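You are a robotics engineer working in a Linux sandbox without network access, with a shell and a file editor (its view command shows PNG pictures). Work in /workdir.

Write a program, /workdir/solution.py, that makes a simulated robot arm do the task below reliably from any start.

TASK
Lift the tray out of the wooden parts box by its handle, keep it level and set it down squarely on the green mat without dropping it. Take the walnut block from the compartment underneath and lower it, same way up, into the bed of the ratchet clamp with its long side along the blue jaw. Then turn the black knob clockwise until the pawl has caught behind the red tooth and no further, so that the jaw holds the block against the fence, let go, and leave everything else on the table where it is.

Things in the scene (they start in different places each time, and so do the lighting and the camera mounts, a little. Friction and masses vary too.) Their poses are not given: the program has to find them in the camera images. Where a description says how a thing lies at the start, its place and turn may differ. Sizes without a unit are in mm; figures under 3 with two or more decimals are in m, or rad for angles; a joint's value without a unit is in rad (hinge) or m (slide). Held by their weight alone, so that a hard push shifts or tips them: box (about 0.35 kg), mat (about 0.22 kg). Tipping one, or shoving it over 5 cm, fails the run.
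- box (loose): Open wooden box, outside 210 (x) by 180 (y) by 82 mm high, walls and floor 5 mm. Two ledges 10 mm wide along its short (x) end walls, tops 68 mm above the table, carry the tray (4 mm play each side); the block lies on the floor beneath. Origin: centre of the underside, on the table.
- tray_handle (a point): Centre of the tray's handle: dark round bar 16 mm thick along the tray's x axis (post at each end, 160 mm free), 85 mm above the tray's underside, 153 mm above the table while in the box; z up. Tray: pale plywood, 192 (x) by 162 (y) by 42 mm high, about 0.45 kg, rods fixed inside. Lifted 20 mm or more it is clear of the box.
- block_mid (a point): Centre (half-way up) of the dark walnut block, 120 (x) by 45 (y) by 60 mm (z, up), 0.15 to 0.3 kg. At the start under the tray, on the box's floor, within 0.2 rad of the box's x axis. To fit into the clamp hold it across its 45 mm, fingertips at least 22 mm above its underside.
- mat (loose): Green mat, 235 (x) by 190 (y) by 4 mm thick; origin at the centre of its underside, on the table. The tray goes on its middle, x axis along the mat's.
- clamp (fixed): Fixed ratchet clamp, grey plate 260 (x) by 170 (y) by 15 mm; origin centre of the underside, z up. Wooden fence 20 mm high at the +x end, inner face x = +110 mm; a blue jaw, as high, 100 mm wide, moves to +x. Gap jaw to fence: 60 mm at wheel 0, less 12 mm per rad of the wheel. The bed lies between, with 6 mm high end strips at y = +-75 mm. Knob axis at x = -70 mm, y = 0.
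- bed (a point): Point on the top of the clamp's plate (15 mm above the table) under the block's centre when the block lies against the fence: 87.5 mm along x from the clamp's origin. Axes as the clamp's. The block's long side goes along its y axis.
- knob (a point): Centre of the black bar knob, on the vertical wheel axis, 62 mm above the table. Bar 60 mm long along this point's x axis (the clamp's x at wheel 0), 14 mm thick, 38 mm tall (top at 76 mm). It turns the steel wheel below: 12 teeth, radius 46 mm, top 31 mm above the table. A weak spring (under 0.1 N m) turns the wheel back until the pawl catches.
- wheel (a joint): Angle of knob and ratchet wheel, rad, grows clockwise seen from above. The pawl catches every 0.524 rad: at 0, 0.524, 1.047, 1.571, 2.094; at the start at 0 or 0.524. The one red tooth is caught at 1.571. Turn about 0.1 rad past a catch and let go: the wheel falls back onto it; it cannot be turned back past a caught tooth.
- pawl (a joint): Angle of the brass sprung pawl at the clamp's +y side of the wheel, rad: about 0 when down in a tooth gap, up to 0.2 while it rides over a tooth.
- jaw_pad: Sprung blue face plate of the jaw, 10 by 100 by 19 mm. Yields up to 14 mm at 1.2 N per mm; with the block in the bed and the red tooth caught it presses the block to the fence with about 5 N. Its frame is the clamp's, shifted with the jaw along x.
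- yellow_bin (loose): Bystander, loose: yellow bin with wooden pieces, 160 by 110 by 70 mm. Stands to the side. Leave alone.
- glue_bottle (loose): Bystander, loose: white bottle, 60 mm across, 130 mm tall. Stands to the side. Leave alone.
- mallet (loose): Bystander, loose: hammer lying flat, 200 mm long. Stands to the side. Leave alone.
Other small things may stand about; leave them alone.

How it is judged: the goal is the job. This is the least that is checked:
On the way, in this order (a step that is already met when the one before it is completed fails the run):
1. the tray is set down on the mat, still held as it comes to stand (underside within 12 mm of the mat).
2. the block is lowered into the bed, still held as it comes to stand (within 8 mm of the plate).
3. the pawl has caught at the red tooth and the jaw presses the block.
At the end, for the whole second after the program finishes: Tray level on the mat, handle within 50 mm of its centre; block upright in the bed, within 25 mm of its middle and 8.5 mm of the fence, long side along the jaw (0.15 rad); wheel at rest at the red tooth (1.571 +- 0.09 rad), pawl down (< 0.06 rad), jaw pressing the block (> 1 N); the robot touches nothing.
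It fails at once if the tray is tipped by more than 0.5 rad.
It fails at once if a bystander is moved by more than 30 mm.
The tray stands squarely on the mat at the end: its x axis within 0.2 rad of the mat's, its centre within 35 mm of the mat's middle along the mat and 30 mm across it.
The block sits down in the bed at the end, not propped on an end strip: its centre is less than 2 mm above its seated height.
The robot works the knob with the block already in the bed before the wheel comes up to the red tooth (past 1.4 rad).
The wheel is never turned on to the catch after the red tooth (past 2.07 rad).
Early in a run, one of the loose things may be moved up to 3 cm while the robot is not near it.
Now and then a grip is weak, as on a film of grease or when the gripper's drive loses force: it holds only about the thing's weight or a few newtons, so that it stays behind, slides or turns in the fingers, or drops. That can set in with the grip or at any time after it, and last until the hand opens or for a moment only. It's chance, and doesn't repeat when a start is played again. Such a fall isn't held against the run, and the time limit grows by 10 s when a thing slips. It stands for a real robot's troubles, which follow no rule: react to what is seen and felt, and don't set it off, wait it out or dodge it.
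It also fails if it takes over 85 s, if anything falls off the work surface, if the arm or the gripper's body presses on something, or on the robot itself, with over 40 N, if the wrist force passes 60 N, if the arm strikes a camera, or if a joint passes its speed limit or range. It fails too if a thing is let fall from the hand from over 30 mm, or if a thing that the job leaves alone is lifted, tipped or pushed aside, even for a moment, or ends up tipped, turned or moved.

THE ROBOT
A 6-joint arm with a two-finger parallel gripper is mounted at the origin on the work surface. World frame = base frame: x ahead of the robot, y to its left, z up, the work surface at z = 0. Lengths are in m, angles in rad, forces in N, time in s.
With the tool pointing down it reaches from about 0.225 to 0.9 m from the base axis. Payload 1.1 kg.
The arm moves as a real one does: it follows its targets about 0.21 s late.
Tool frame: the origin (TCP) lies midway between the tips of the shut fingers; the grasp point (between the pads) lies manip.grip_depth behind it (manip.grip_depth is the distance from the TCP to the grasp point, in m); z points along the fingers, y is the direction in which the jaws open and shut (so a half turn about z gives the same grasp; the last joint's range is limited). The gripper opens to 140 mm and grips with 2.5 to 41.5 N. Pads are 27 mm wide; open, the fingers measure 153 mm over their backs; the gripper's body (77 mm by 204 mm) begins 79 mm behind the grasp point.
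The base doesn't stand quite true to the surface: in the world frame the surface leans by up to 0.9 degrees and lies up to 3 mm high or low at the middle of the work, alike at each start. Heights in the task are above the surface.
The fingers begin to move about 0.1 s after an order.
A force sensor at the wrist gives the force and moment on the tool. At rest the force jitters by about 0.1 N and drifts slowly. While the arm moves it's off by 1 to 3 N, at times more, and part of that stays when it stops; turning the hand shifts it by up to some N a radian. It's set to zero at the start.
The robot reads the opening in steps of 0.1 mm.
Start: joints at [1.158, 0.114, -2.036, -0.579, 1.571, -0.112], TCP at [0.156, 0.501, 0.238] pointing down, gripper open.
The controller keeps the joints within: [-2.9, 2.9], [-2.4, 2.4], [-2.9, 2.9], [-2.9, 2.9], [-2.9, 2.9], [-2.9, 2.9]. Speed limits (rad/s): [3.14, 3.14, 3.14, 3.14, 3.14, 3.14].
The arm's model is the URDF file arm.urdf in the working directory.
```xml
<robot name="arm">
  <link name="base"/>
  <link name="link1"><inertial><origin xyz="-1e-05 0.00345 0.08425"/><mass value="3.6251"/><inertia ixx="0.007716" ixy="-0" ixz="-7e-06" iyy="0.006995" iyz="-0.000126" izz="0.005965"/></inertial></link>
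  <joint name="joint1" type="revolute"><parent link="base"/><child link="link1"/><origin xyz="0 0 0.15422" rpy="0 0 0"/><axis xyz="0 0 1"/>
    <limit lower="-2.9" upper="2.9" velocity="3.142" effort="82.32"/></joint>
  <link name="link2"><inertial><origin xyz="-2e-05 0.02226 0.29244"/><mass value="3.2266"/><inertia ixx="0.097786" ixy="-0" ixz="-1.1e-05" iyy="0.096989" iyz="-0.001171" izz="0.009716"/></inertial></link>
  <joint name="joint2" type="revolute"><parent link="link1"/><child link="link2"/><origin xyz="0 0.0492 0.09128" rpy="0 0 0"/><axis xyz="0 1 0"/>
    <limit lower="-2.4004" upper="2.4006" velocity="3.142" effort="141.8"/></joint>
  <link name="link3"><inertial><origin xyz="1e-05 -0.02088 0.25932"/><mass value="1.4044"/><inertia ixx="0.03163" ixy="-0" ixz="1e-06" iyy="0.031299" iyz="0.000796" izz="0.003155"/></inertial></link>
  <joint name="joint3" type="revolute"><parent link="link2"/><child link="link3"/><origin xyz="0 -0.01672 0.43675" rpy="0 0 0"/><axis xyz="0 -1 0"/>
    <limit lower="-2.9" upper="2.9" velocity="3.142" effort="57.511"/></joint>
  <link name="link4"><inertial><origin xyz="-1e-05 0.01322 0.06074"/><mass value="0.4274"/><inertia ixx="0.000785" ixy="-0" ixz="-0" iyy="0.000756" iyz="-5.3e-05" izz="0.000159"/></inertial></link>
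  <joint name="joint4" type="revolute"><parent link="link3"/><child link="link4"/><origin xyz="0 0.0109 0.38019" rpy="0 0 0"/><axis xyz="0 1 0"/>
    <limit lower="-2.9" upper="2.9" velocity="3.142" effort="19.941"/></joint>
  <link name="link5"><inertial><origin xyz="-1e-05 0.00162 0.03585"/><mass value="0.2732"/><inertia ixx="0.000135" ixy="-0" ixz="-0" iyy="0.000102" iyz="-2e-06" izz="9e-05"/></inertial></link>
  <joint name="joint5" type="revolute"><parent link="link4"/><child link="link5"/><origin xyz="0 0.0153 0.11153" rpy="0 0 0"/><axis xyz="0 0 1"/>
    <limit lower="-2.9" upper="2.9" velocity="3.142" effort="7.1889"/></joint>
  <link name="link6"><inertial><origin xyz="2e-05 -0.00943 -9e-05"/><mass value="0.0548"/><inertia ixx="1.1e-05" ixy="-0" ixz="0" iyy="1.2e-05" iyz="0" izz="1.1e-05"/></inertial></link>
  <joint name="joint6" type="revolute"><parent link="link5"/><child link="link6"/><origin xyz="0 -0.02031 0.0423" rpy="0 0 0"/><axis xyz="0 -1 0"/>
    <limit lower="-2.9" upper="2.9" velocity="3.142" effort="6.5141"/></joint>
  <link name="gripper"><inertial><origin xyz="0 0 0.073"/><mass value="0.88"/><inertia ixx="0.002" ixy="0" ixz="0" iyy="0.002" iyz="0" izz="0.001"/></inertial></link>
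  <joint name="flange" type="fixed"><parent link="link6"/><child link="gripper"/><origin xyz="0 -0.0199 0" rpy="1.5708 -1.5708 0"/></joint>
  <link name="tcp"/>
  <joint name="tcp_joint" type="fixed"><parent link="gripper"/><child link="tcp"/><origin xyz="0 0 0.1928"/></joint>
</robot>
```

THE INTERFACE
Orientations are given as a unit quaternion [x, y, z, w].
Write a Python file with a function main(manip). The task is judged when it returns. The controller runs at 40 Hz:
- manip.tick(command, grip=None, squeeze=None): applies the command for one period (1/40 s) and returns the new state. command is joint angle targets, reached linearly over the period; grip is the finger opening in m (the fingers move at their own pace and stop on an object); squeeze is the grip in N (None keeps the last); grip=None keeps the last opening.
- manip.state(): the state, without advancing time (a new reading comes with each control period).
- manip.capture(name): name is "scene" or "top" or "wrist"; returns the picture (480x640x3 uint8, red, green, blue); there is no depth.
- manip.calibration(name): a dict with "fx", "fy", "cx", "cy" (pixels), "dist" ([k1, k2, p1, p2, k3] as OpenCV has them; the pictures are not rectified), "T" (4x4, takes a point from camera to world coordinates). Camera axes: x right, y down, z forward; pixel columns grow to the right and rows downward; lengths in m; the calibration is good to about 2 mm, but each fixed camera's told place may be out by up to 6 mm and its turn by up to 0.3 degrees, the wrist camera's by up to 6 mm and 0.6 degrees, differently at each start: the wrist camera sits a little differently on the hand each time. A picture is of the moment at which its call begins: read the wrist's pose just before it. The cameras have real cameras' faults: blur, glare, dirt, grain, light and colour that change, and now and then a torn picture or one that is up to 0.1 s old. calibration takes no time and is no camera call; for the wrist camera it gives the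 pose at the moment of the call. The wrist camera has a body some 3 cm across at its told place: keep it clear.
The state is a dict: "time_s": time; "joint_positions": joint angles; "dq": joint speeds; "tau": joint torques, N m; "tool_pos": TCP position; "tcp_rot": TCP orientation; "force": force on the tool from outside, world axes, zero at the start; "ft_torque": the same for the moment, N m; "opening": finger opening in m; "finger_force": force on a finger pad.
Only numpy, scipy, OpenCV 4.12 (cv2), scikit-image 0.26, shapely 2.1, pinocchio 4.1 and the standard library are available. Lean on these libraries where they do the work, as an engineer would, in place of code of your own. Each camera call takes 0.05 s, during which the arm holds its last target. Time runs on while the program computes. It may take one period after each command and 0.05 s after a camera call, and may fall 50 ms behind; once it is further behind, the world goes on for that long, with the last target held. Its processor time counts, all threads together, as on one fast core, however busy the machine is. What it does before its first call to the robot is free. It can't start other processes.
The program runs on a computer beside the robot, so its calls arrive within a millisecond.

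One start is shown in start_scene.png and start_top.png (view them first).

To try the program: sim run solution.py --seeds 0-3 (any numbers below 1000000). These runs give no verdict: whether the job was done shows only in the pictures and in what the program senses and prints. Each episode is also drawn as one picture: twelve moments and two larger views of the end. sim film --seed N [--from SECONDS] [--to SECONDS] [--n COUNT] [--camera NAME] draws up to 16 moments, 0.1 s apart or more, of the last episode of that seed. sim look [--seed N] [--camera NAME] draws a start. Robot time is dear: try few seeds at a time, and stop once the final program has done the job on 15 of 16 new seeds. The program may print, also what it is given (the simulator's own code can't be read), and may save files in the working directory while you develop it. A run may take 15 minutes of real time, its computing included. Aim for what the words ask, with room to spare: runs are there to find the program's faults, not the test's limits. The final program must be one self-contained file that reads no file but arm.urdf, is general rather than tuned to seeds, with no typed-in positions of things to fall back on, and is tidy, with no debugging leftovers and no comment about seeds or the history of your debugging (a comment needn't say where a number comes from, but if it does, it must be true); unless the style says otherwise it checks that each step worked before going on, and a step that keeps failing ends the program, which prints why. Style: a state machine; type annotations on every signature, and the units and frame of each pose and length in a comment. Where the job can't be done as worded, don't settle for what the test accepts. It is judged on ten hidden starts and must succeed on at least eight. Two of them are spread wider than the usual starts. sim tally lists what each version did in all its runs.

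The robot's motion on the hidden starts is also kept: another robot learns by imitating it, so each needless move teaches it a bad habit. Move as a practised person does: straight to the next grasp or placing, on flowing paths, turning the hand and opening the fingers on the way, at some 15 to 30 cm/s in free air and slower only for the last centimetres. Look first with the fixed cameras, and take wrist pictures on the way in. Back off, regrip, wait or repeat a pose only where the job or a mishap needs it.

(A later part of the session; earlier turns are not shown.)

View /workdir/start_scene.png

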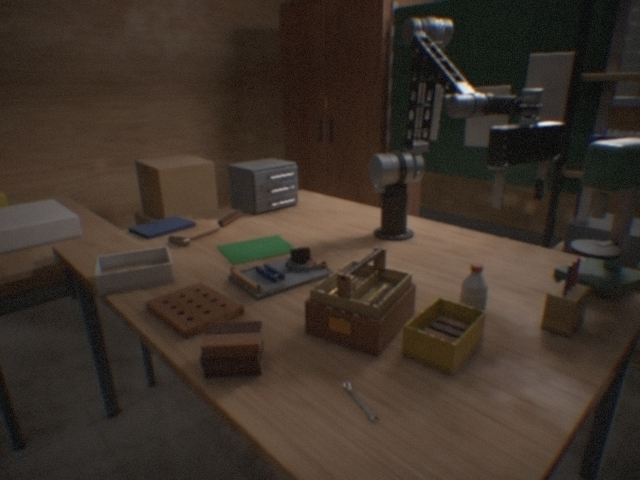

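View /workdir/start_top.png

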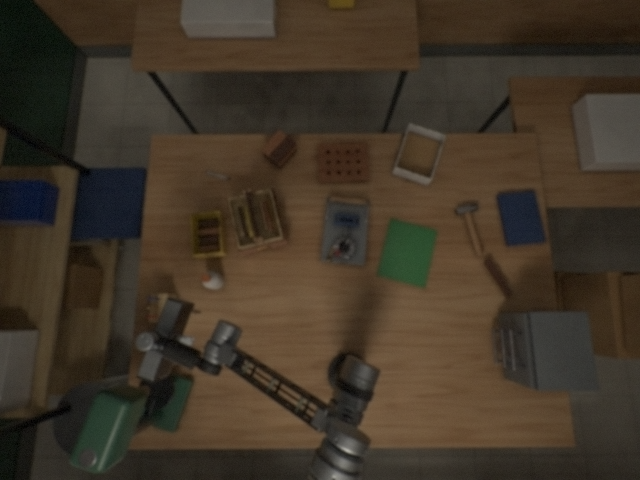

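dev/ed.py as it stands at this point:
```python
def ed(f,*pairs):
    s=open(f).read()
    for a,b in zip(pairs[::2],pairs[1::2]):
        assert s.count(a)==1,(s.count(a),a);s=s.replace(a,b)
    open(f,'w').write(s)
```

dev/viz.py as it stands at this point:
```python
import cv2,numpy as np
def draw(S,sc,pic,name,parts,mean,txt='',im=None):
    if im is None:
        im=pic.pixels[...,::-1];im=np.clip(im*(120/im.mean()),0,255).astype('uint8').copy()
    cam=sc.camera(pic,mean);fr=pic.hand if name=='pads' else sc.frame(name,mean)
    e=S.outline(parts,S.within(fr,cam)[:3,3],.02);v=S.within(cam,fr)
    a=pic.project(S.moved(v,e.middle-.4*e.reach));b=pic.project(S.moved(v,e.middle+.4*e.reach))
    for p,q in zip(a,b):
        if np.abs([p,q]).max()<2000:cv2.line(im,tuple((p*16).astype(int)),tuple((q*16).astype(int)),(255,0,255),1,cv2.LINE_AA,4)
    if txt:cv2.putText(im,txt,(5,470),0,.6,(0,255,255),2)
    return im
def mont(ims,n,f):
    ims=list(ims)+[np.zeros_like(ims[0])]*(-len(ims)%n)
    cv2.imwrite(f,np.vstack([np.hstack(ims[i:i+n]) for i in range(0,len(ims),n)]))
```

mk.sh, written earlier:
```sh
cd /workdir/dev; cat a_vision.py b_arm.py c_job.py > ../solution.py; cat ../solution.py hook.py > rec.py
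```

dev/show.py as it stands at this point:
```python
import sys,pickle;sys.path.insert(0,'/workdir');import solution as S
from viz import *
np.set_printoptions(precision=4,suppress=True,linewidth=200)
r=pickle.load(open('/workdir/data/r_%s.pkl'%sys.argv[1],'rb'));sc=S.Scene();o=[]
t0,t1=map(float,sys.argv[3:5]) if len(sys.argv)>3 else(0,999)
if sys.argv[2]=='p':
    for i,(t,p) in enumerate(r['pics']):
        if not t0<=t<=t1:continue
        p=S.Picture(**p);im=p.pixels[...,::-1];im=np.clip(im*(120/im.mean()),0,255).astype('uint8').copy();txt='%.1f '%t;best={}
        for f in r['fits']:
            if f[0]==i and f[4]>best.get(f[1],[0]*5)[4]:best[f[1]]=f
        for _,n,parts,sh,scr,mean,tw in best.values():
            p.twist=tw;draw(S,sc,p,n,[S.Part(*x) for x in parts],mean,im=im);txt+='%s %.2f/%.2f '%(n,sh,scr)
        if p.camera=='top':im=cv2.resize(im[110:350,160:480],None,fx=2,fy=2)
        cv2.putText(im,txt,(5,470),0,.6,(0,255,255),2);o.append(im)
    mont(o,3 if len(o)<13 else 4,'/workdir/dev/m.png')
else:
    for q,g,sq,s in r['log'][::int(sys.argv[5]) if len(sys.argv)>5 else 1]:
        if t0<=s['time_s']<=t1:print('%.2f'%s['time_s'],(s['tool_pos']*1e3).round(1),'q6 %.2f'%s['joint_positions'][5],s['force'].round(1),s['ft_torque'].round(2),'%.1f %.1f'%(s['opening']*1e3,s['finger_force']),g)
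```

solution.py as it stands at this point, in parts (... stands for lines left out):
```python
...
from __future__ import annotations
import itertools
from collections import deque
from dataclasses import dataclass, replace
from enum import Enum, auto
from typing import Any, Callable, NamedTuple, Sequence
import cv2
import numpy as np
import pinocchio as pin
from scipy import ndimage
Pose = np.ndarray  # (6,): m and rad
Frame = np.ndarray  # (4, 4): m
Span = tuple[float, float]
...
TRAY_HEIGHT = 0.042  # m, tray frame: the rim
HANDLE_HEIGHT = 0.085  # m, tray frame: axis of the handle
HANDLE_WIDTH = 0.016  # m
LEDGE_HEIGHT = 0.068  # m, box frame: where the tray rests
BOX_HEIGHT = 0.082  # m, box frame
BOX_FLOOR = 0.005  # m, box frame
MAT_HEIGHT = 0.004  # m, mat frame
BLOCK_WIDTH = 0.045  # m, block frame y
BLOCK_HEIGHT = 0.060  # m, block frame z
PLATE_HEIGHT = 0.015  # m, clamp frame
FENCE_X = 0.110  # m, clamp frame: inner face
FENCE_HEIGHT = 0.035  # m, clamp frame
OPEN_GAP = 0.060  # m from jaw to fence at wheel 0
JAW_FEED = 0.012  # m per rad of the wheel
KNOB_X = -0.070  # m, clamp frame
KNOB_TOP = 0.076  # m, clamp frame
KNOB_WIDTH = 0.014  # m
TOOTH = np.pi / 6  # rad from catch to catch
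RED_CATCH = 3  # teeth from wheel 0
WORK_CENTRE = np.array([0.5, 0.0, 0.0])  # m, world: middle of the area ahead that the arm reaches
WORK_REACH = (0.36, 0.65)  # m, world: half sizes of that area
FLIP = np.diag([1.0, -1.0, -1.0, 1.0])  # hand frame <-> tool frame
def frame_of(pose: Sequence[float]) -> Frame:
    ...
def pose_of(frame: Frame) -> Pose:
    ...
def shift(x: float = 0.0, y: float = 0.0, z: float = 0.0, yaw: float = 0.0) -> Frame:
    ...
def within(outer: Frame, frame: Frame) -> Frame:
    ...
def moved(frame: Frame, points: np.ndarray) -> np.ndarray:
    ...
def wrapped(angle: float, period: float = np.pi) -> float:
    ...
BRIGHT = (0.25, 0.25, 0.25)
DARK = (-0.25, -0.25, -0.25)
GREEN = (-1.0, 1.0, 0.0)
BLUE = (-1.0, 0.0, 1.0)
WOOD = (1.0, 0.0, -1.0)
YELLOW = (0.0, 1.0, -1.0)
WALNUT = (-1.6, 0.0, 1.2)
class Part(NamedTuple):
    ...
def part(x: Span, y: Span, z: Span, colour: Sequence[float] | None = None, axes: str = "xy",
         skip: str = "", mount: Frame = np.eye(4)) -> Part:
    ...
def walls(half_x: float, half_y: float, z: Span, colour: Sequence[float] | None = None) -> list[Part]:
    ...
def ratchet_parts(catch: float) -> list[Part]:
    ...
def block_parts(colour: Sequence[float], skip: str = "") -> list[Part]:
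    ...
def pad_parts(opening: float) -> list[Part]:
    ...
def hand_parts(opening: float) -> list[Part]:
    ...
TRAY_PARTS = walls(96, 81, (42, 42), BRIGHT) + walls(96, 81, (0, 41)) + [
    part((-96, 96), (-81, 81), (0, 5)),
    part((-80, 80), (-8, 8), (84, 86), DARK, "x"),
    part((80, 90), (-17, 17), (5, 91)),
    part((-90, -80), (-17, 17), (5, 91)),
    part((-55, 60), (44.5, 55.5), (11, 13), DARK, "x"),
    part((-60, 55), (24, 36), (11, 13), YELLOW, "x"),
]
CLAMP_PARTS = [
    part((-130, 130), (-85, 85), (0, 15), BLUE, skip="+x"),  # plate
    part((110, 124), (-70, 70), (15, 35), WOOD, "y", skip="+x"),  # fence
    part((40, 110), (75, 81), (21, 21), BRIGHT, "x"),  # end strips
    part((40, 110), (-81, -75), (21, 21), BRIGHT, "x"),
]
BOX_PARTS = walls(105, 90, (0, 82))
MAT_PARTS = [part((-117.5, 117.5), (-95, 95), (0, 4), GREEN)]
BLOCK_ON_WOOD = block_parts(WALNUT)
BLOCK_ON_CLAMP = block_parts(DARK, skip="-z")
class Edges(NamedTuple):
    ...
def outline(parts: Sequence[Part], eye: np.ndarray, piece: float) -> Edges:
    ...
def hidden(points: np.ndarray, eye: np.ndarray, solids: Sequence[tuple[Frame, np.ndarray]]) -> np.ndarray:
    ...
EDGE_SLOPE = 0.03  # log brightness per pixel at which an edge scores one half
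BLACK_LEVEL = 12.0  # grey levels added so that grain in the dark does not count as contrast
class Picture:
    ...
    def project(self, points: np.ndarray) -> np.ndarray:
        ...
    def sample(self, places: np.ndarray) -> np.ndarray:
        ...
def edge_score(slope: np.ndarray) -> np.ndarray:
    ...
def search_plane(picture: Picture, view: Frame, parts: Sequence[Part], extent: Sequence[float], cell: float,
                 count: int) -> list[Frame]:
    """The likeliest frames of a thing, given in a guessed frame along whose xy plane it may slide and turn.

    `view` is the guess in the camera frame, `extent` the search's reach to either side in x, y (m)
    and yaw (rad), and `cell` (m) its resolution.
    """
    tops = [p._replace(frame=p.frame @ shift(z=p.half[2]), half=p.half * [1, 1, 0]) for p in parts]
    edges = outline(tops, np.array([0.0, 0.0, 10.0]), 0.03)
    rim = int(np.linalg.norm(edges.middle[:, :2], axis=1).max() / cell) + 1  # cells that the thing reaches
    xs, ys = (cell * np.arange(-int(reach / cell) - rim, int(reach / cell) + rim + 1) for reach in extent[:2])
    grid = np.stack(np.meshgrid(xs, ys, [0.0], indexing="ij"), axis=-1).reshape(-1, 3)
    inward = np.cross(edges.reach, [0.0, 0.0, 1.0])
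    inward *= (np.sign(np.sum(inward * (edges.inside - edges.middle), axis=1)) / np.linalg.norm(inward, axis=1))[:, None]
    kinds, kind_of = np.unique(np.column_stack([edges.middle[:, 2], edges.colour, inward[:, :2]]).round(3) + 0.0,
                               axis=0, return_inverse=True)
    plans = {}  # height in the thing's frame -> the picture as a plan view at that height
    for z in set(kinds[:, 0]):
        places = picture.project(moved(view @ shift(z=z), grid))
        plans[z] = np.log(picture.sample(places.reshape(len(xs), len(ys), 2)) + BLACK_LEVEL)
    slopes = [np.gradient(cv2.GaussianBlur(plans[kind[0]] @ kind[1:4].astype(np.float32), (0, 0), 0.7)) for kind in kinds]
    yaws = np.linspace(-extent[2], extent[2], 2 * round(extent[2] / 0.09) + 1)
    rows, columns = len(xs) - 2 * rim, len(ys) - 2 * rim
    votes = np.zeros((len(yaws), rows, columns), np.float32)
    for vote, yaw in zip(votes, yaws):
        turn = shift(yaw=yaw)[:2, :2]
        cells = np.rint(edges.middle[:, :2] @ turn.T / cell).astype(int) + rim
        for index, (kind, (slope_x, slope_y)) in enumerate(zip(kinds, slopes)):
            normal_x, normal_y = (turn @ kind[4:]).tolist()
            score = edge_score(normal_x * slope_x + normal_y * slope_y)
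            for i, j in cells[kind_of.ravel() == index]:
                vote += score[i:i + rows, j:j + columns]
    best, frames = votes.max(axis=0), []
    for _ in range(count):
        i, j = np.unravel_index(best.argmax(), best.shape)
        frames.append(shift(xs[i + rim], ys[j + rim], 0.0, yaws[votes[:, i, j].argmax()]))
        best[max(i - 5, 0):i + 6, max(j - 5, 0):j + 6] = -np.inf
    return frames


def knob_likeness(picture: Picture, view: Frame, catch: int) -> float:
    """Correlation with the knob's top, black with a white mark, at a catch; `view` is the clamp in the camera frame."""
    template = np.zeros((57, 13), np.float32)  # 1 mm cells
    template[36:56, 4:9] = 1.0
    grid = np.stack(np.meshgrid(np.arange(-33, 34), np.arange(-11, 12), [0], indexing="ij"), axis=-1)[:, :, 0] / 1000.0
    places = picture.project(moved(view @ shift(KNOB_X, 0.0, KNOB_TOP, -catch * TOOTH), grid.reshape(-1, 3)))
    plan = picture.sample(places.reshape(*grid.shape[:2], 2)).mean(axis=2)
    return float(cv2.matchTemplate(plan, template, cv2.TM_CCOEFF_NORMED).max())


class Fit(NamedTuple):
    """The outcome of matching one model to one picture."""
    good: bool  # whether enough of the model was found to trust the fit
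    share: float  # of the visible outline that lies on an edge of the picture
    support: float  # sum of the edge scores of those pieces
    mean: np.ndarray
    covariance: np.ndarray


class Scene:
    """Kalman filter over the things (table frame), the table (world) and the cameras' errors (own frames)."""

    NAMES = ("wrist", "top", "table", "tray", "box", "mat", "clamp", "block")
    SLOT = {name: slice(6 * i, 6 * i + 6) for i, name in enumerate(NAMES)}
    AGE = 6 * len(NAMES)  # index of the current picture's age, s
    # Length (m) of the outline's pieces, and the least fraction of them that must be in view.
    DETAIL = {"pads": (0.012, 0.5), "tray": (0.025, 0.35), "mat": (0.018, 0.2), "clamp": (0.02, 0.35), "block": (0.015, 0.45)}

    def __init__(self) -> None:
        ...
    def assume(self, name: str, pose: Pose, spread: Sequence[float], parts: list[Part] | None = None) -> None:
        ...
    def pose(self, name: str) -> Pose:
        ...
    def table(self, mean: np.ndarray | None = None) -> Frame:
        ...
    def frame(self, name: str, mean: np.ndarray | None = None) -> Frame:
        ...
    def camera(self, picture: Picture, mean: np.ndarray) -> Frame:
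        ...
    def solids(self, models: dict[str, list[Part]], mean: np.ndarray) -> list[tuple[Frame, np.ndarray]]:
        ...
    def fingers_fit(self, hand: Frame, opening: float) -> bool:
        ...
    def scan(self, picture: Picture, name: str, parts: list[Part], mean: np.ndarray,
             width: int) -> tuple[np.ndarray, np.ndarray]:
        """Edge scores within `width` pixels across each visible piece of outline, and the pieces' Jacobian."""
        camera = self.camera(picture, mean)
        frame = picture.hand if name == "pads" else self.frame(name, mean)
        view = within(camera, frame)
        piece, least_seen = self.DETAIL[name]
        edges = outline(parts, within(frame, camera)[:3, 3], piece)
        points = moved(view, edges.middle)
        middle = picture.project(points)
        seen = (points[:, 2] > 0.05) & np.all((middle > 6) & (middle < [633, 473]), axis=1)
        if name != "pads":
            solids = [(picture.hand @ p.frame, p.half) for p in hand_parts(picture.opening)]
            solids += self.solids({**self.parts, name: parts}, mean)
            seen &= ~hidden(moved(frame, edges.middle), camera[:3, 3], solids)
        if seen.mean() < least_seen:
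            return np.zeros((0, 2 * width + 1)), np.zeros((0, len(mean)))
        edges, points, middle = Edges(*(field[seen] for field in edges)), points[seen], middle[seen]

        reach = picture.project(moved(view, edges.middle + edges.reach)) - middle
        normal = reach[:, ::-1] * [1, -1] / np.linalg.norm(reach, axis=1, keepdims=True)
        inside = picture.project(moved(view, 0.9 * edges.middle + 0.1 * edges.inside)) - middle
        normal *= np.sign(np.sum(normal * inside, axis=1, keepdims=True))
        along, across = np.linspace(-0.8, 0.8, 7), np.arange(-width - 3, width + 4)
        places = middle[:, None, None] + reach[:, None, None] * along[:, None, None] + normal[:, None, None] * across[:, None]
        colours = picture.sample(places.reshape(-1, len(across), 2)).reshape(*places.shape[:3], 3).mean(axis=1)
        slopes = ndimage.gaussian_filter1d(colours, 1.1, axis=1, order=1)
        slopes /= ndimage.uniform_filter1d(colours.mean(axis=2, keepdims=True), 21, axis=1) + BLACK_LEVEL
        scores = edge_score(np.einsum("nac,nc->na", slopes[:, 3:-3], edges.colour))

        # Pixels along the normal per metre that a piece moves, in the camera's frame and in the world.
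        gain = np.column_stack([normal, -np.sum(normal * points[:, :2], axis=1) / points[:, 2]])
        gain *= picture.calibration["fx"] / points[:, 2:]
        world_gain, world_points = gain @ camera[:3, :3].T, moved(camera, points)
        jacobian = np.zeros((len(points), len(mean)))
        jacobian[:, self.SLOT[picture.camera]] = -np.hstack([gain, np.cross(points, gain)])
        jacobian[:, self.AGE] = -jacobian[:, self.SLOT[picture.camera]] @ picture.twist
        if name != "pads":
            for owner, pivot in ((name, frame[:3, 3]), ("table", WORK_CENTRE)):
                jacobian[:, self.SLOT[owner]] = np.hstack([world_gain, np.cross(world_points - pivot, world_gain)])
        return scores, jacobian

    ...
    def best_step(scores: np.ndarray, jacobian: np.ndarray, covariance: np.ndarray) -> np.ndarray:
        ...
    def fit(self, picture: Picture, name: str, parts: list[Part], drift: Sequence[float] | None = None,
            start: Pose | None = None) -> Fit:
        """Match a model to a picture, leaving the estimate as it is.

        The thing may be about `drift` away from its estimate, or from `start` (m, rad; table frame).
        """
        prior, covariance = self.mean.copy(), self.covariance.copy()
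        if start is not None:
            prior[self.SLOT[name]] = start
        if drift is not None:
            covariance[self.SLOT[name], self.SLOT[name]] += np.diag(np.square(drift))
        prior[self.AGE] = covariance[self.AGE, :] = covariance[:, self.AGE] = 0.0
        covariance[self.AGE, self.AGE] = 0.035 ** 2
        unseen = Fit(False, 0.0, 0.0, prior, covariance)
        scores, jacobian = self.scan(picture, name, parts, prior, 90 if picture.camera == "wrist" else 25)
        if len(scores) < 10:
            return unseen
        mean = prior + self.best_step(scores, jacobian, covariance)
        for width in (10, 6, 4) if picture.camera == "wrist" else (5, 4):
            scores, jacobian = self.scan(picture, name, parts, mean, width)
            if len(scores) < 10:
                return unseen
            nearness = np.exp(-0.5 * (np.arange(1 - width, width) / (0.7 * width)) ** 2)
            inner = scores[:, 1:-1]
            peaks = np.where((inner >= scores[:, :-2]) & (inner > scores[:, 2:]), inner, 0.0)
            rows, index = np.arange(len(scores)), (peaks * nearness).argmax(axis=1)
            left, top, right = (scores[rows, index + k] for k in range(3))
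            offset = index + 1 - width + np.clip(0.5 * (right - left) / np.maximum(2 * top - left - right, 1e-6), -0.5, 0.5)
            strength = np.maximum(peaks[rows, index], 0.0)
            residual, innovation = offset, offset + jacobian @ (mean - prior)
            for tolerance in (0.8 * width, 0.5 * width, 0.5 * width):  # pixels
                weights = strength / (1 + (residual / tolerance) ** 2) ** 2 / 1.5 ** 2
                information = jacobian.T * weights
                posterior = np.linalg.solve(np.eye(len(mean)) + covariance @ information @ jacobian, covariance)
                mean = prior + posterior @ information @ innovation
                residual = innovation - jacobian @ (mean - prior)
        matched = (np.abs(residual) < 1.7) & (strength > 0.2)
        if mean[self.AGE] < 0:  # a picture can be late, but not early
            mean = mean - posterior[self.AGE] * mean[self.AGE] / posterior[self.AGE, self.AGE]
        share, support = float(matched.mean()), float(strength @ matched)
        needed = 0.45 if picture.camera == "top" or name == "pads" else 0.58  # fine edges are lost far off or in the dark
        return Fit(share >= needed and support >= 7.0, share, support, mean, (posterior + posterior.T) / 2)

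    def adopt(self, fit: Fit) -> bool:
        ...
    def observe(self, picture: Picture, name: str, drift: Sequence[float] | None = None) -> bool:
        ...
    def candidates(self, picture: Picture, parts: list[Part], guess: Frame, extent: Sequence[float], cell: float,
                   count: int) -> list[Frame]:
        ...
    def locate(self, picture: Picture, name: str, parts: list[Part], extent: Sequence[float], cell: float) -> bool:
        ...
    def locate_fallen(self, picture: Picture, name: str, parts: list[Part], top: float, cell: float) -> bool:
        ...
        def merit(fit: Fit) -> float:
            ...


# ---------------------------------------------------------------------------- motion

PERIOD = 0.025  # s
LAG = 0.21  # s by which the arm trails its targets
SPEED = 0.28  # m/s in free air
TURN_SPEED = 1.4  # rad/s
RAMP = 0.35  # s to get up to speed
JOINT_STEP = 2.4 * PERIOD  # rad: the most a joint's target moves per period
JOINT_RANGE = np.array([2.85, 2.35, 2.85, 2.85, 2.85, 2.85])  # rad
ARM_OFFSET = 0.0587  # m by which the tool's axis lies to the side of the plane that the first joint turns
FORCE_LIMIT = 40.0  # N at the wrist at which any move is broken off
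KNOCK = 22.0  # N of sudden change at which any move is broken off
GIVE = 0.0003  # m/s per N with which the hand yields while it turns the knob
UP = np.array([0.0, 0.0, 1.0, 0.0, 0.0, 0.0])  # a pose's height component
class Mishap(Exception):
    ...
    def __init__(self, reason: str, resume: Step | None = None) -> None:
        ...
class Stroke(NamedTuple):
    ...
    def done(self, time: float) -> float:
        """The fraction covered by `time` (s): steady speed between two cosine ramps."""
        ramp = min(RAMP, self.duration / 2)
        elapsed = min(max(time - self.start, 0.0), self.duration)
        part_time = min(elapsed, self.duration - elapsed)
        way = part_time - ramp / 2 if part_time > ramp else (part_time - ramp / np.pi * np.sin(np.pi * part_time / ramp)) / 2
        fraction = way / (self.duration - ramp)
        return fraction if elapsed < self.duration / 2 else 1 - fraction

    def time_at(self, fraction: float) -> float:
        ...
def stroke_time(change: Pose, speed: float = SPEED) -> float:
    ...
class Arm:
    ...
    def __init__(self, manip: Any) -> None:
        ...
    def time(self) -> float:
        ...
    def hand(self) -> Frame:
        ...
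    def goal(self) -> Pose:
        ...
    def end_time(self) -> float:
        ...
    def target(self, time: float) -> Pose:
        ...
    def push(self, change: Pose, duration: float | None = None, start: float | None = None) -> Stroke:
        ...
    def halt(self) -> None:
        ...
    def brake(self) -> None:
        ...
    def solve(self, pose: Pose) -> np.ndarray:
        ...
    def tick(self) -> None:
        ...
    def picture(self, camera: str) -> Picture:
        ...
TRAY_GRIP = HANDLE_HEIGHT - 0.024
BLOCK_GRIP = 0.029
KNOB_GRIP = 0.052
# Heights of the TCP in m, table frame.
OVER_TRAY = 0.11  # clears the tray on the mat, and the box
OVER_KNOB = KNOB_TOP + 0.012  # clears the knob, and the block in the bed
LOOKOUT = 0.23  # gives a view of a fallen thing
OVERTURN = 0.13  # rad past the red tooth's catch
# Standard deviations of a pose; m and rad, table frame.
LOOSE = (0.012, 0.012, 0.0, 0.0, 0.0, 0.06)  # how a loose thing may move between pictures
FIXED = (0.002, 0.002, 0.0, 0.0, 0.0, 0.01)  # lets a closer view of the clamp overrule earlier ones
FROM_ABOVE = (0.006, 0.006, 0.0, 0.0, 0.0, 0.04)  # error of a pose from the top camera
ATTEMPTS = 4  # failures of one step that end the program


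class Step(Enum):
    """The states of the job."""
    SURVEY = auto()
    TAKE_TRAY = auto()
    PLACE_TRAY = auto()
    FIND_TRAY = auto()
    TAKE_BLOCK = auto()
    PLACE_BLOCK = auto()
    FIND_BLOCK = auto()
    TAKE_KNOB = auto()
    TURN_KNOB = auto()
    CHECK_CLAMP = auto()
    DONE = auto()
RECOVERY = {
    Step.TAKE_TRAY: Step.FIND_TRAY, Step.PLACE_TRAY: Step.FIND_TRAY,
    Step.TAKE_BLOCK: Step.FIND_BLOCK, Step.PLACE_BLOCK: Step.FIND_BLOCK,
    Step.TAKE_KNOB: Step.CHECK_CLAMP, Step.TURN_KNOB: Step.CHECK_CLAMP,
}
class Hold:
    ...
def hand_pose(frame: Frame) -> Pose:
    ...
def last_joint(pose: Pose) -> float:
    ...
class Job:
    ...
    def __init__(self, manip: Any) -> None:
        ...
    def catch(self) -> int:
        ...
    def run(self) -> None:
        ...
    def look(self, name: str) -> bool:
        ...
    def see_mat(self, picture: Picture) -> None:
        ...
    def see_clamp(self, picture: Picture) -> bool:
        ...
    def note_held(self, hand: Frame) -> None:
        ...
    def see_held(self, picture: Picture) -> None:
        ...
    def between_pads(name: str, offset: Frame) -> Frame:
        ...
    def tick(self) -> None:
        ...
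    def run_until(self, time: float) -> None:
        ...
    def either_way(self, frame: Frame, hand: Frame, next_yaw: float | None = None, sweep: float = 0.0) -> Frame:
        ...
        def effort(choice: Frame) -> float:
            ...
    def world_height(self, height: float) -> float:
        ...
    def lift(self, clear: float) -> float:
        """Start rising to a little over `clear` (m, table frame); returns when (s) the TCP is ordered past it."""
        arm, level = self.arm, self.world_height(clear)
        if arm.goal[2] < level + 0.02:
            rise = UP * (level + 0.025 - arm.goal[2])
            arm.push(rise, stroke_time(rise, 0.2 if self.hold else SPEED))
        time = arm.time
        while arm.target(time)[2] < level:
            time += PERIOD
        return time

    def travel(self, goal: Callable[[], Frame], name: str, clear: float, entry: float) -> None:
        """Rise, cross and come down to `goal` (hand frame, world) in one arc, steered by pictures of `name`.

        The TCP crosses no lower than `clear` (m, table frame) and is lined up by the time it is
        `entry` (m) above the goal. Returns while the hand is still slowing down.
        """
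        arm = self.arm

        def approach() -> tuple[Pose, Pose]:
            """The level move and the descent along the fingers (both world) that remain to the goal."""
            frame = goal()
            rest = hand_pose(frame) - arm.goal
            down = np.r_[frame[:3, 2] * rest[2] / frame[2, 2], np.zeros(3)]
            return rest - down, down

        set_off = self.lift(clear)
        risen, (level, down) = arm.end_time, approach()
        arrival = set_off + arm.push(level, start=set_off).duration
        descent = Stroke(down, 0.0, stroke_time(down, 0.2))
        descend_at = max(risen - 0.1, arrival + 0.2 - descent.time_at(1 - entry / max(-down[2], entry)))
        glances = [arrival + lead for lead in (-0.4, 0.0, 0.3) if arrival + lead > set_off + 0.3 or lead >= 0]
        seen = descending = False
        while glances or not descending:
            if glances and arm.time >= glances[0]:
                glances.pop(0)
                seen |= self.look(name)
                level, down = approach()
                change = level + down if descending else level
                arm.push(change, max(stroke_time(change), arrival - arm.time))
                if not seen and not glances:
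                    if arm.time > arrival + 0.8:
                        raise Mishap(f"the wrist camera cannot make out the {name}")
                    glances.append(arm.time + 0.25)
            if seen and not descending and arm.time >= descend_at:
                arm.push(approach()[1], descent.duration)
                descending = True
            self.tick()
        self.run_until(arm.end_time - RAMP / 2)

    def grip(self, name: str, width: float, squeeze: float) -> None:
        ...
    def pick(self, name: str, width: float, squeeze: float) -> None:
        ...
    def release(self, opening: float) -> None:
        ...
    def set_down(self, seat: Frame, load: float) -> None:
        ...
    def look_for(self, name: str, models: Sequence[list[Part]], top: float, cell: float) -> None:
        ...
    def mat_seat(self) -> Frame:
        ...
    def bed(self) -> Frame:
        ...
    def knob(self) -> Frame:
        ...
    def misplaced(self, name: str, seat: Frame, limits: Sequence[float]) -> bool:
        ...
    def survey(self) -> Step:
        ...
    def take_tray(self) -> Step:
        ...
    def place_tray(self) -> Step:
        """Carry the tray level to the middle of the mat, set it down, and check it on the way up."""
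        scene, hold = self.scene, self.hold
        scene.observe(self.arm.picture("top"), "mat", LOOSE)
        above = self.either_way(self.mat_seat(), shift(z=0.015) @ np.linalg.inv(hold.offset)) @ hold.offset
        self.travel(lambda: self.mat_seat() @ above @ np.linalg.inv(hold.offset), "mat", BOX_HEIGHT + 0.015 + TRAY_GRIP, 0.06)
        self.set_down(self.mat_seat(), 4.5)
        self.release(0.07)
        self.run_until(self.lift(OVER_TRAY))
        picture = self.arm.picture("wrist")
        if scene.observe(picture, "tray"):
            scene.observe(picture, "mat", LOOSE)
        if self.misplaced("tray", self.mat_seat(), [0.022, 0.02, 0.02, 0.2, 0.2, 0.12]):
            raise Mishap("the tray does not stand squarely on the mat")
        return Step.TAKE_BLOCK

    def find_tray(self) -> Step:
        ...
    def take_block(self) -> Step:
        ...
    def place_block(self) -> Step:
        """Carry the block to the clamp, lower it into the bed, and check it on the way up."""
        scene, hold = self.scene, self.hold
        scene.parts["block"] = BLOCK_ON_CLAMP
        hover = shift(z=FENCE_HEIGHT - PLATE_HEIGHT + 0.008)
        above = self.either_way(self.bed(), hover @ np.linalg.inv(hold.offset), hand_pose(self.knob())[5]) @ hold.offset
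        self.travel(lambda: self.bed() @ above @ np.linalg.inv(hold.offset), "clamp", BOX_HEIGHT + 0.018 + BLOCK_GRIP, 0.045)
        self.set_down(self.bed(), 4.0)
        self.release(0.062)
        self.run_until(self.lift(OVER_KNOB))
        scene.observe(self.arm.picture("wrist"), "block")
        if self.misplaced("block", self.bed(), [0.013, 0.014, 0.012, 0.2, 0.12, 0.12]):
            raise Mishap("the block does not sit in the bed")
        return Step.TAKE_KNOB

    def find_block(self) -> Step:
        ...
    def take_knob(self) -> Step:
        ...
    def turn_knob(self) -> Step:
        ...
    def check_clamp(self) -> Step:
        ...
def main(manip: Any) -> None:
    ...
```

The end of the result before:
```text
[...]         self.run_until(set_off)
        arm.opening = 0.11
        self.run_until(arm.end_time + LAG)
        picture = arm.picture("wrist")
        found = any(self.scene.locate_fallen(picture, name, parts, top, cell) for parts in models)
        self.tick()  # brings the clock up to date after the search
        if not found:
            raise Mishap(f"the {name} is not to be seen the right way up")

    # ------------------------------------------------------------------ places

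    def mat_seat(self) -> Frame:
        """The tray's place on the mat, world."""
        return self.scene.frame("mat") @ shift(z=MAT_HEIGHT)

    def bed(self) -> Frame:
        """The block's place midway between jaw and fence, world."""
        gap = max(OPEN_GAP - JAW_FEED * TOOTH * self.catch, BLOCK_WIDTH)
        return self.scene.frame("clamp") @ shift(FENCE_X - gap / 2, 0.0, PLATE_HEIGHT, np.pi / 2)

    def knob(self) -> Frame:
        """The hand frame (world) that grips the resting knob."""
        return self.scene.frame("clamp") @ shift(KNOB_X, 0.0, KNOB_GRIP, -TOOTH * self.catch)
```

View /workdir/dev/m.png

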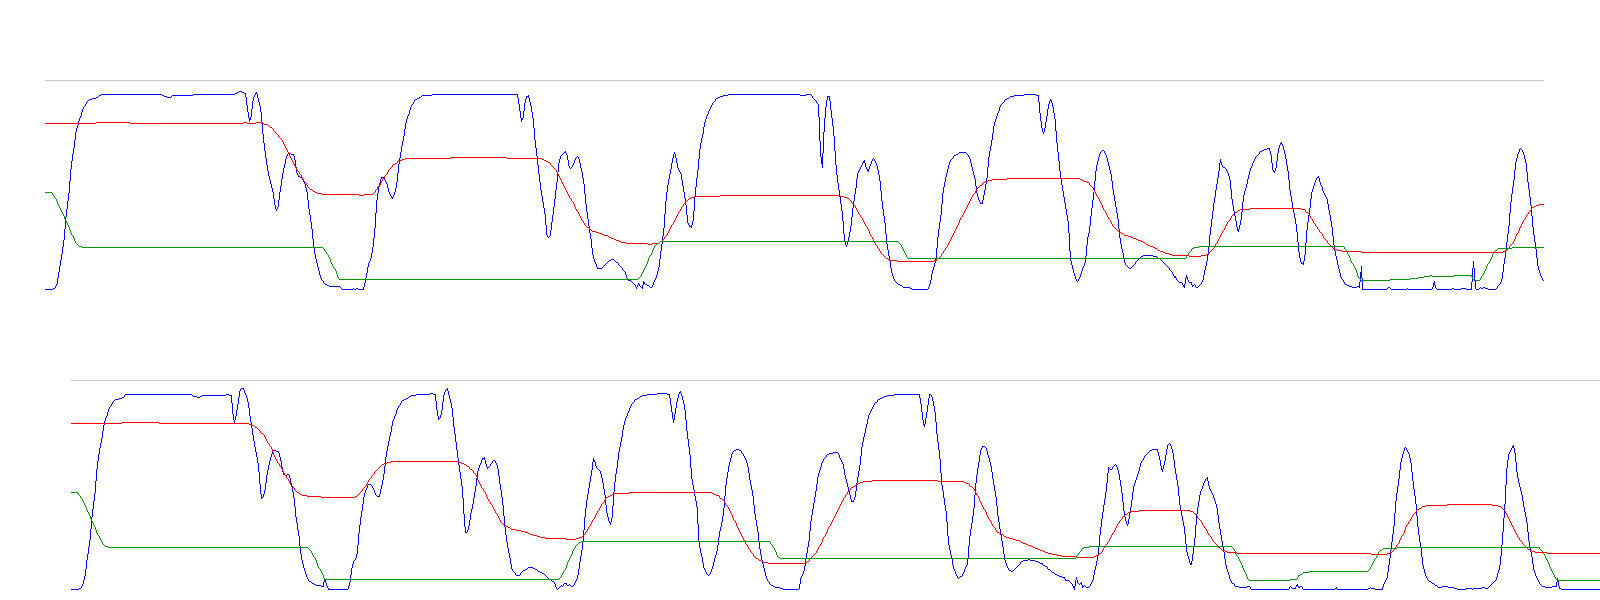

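```bash
cd /workdir/dev; python - <<'E'
from ed import ed
ed('c_job.py','seen = descending = False','seen = sinking = descending = False',
'''                arm.push(approach()[1], descent.duration)
                descending = True
''','''                down, descending = approach()[1], True
                arm.push(down, stroke_time(down, CLOSE_SPEED))
            elif not seen and not sinking and arm.time >= descend_at:  # keep moving, but no lower than is safe
                sinking = True
                arm.push(UP * (self.world_height(clear) - arm.goal[2]), 0.6)
''','stroke_time(down, 0.2)','stroke_time(down, CLOSE_SPEED)','0.2 if self.hold','CLOSE_SPEED if self.hold',
'(-0.4, 0.0, 0.3)','(-0.35, 0.0, 0.3)','# lets a closer view of the clamp overrule earlier ones','# lets a closer view of an unmoved thing overrule earlier ones',
'''        self.travel(lambda: self.mat_seat() @ above @ np.linalg.inv(hold.offset), "mat", BOX_HEIGHT + 0.015 + TRAY_GRIP, 0.06)''',
'''        clear = BOX_HEIGHT + 0.015 + TRAY_GRIP  # m, table frame
        self.travel(lambda: self.mat_seat() @ above @ np.linalg.inv(hold.offset), "mat", clear, 0.06)''',
'''        self.travel(lambda: self.bed() @ above @ np.linalg.inv(hold.offset), "clamp", BOX_HEIGHT + 0.018 + BLOCK_GRIP, 0.045)''',
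'''        clear = BOX_HEIGHT + 0.018 + BLOCK_GRIP  # m, table frame
        self.travel(lambda: self.bed() @ above @ np.linalg.inv(hold.offset), "clamp", clear, 0.045)''')
ed('b_arm.py','TURN_SPEED =','CLOSE_SPEED = 0.2  # m/s when coming down, or lifting a thing out\nTURN_SPEED =',
'''        way = part_time - ramp / 2 if part_time > ramp else (part_time - ramp / np.pi * np.sin(np.pi * part_time / ramp)) / 2
''','''        if part_time > ramp:
            way = part_time - ramp / 2
        else:
            way = (part_time - ramp / np.pi * np.sin(np.pi * part_time / ramp)) / 2
''')
ed('a_vision.py','''    inward *= (np.sign(np.sum(inward * (edges.inside - edges.middle), axis=1)) / np.linalg.norm(inward, axis=1))[:, None]
''','''    inward /= np.linalg.norm(inward, axis=1, keepdims=True)
    inward *= np.sign(np.sum(inward * (edges.inside - edges.middle), axis=1, keepdims=True))
    # Pieces of one kind (height, colour, direction) share a score map.
''','''(0, 0), 0.7)) for kind in kinds]''','''(0, 0), 0.7))
              for kind in kinds]''',
'''"mat": (0.018, 0.2), "clamp"''','''"mat": (0.018, 0.2),
              "clamp"''',
'''        places = middle[:, None, None] + reach[:, None, None] * along[:, None, None] + normal[:, None, None] * across[:, None]
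''','''        places = (middle[:, None, None] + reach[:, None, None] * along[:, None, None]
                  + normal[:, None, None] * across[:, None])
''','''        needed = 0.45 if picture.camera == "top" or name == "pads" else 0.58  # fine edges are lost far off or in the dark
''','''        # Fine edges are lost from far off, and on the black pads.
        needed = 0.45 if picture.camera == "top" or name == "pads" else 0.58
''','''            offset = index + 1 - width + np.clip(0.5 * (right - left) / np.maximum(2 * top - left - right, 1e-6), -0.5, 0.5)
''','''            between = 0.5 * (right - left) / np.maximum(2 * top - left - right, 1e-6)
            offset = index + 1 - width + np.clip(between, -0.5, 0.5)
''')
E
sh mk.sh; cat > ends.py <<'E'
import sys,glob,os
from viz import *
o=[]
for s in range(int(sys.argv[1]),int(sys.argv[2])+1):
    im=cv2.imread(max(glob.glob('/workdir/pics/film_*_%d.png'%s),key=os.path.getmtime))[675:]
    x=np.hstack([cv2.resize(im[:,:600],(440,330)),cv2.resize(im[120:285,740:1060],(640,330),interpolation=cv2.INTER_CUBIC)]);cv2.putText(x,str(s),(450,25),0,.8,(0,255,255),2);o.append(x)
mont(o,2,'/workdir/dev/m.png')
E
cd ..; sim run solution.py --seeds 100-107 | grep -v drawn; cd dev; python ends.py 100 107
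```

View /workdir/dev/m.png

```text
seed 100: ran (23.91 s, 0.63 s of it while the program computed)
  peaks (forces smoothed over 0.04 s; joint_speed as a share of its limit): {'wrist_N': 13.42, 'joint_speed': 0.43}
  printed:
    Done after 22.5 s.
seed 101: ran (23.82 s, 1.09 s of it while the program computed)
  peaks (forces smoothed over 0.04 s; joint_speed as a share of its limit): {'wrist_N': 15.51, 'joint_speed': 0.48}
  printed:
    Done after 22.5 s.
seed 102: ran (21.85 s, 0.85 s of it while the program computed)
  peaks (forces smoothed over 0.04 s; joint_speed as a share of its limit): {'wrist_N': 14.79, 'joint_speed': 0.39}
  printed:
    Done after 20.6 s.
seed 103: ran (25.65 s, 0.6 s of it while the program computed)
  peaks (forces smoothed over 0.04 s; joint_speed as a share of its limit): {'wrist_N': 16.57, 'joint_speed': 0.45}
  printed:
    Done after 24.4 s.
seed 104: ran (22.31 s, 0.61 s of it while the program computed)
  peaks (forces smoothed over 0.04 s; joint_speed as a share of its limit): {'wrist_N': 14.26, 'joint_speed': 0.48}
  printed:
    Done after 20.9 s.
seed 105: ran (23.87 s, 1.09 s of it while the program computed)
  peaks (forces smoothed over 0.04 s; joint_speed as a share of its limit): {'wrist_N': 15.54, 'joint_speed': 0.41}
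  printed:
    Done after 22.6 s.
seed 106: ran (30.19 s, 1.97 s of it while the program computed)
  peaks (forces smoothed over 0.04 s; joint_speed as a share of its limit): {'wrist_N': 49.65, 'joint_speed': 0.57}
  printed:
    14.7 s, TAKE_BLOCK: the hand ran into something
    Done after 28.8 s.
seed 107: ran (23.22 s, 0.69 s of it while the program computed)
  peaks (forces smoothed over 0.04 s; joint_speed as a share of its limit): {'wrist_N': 14.58, 'joint_speed': 0.39}
  printed:
    Done after 21.9 s.
8 run
```

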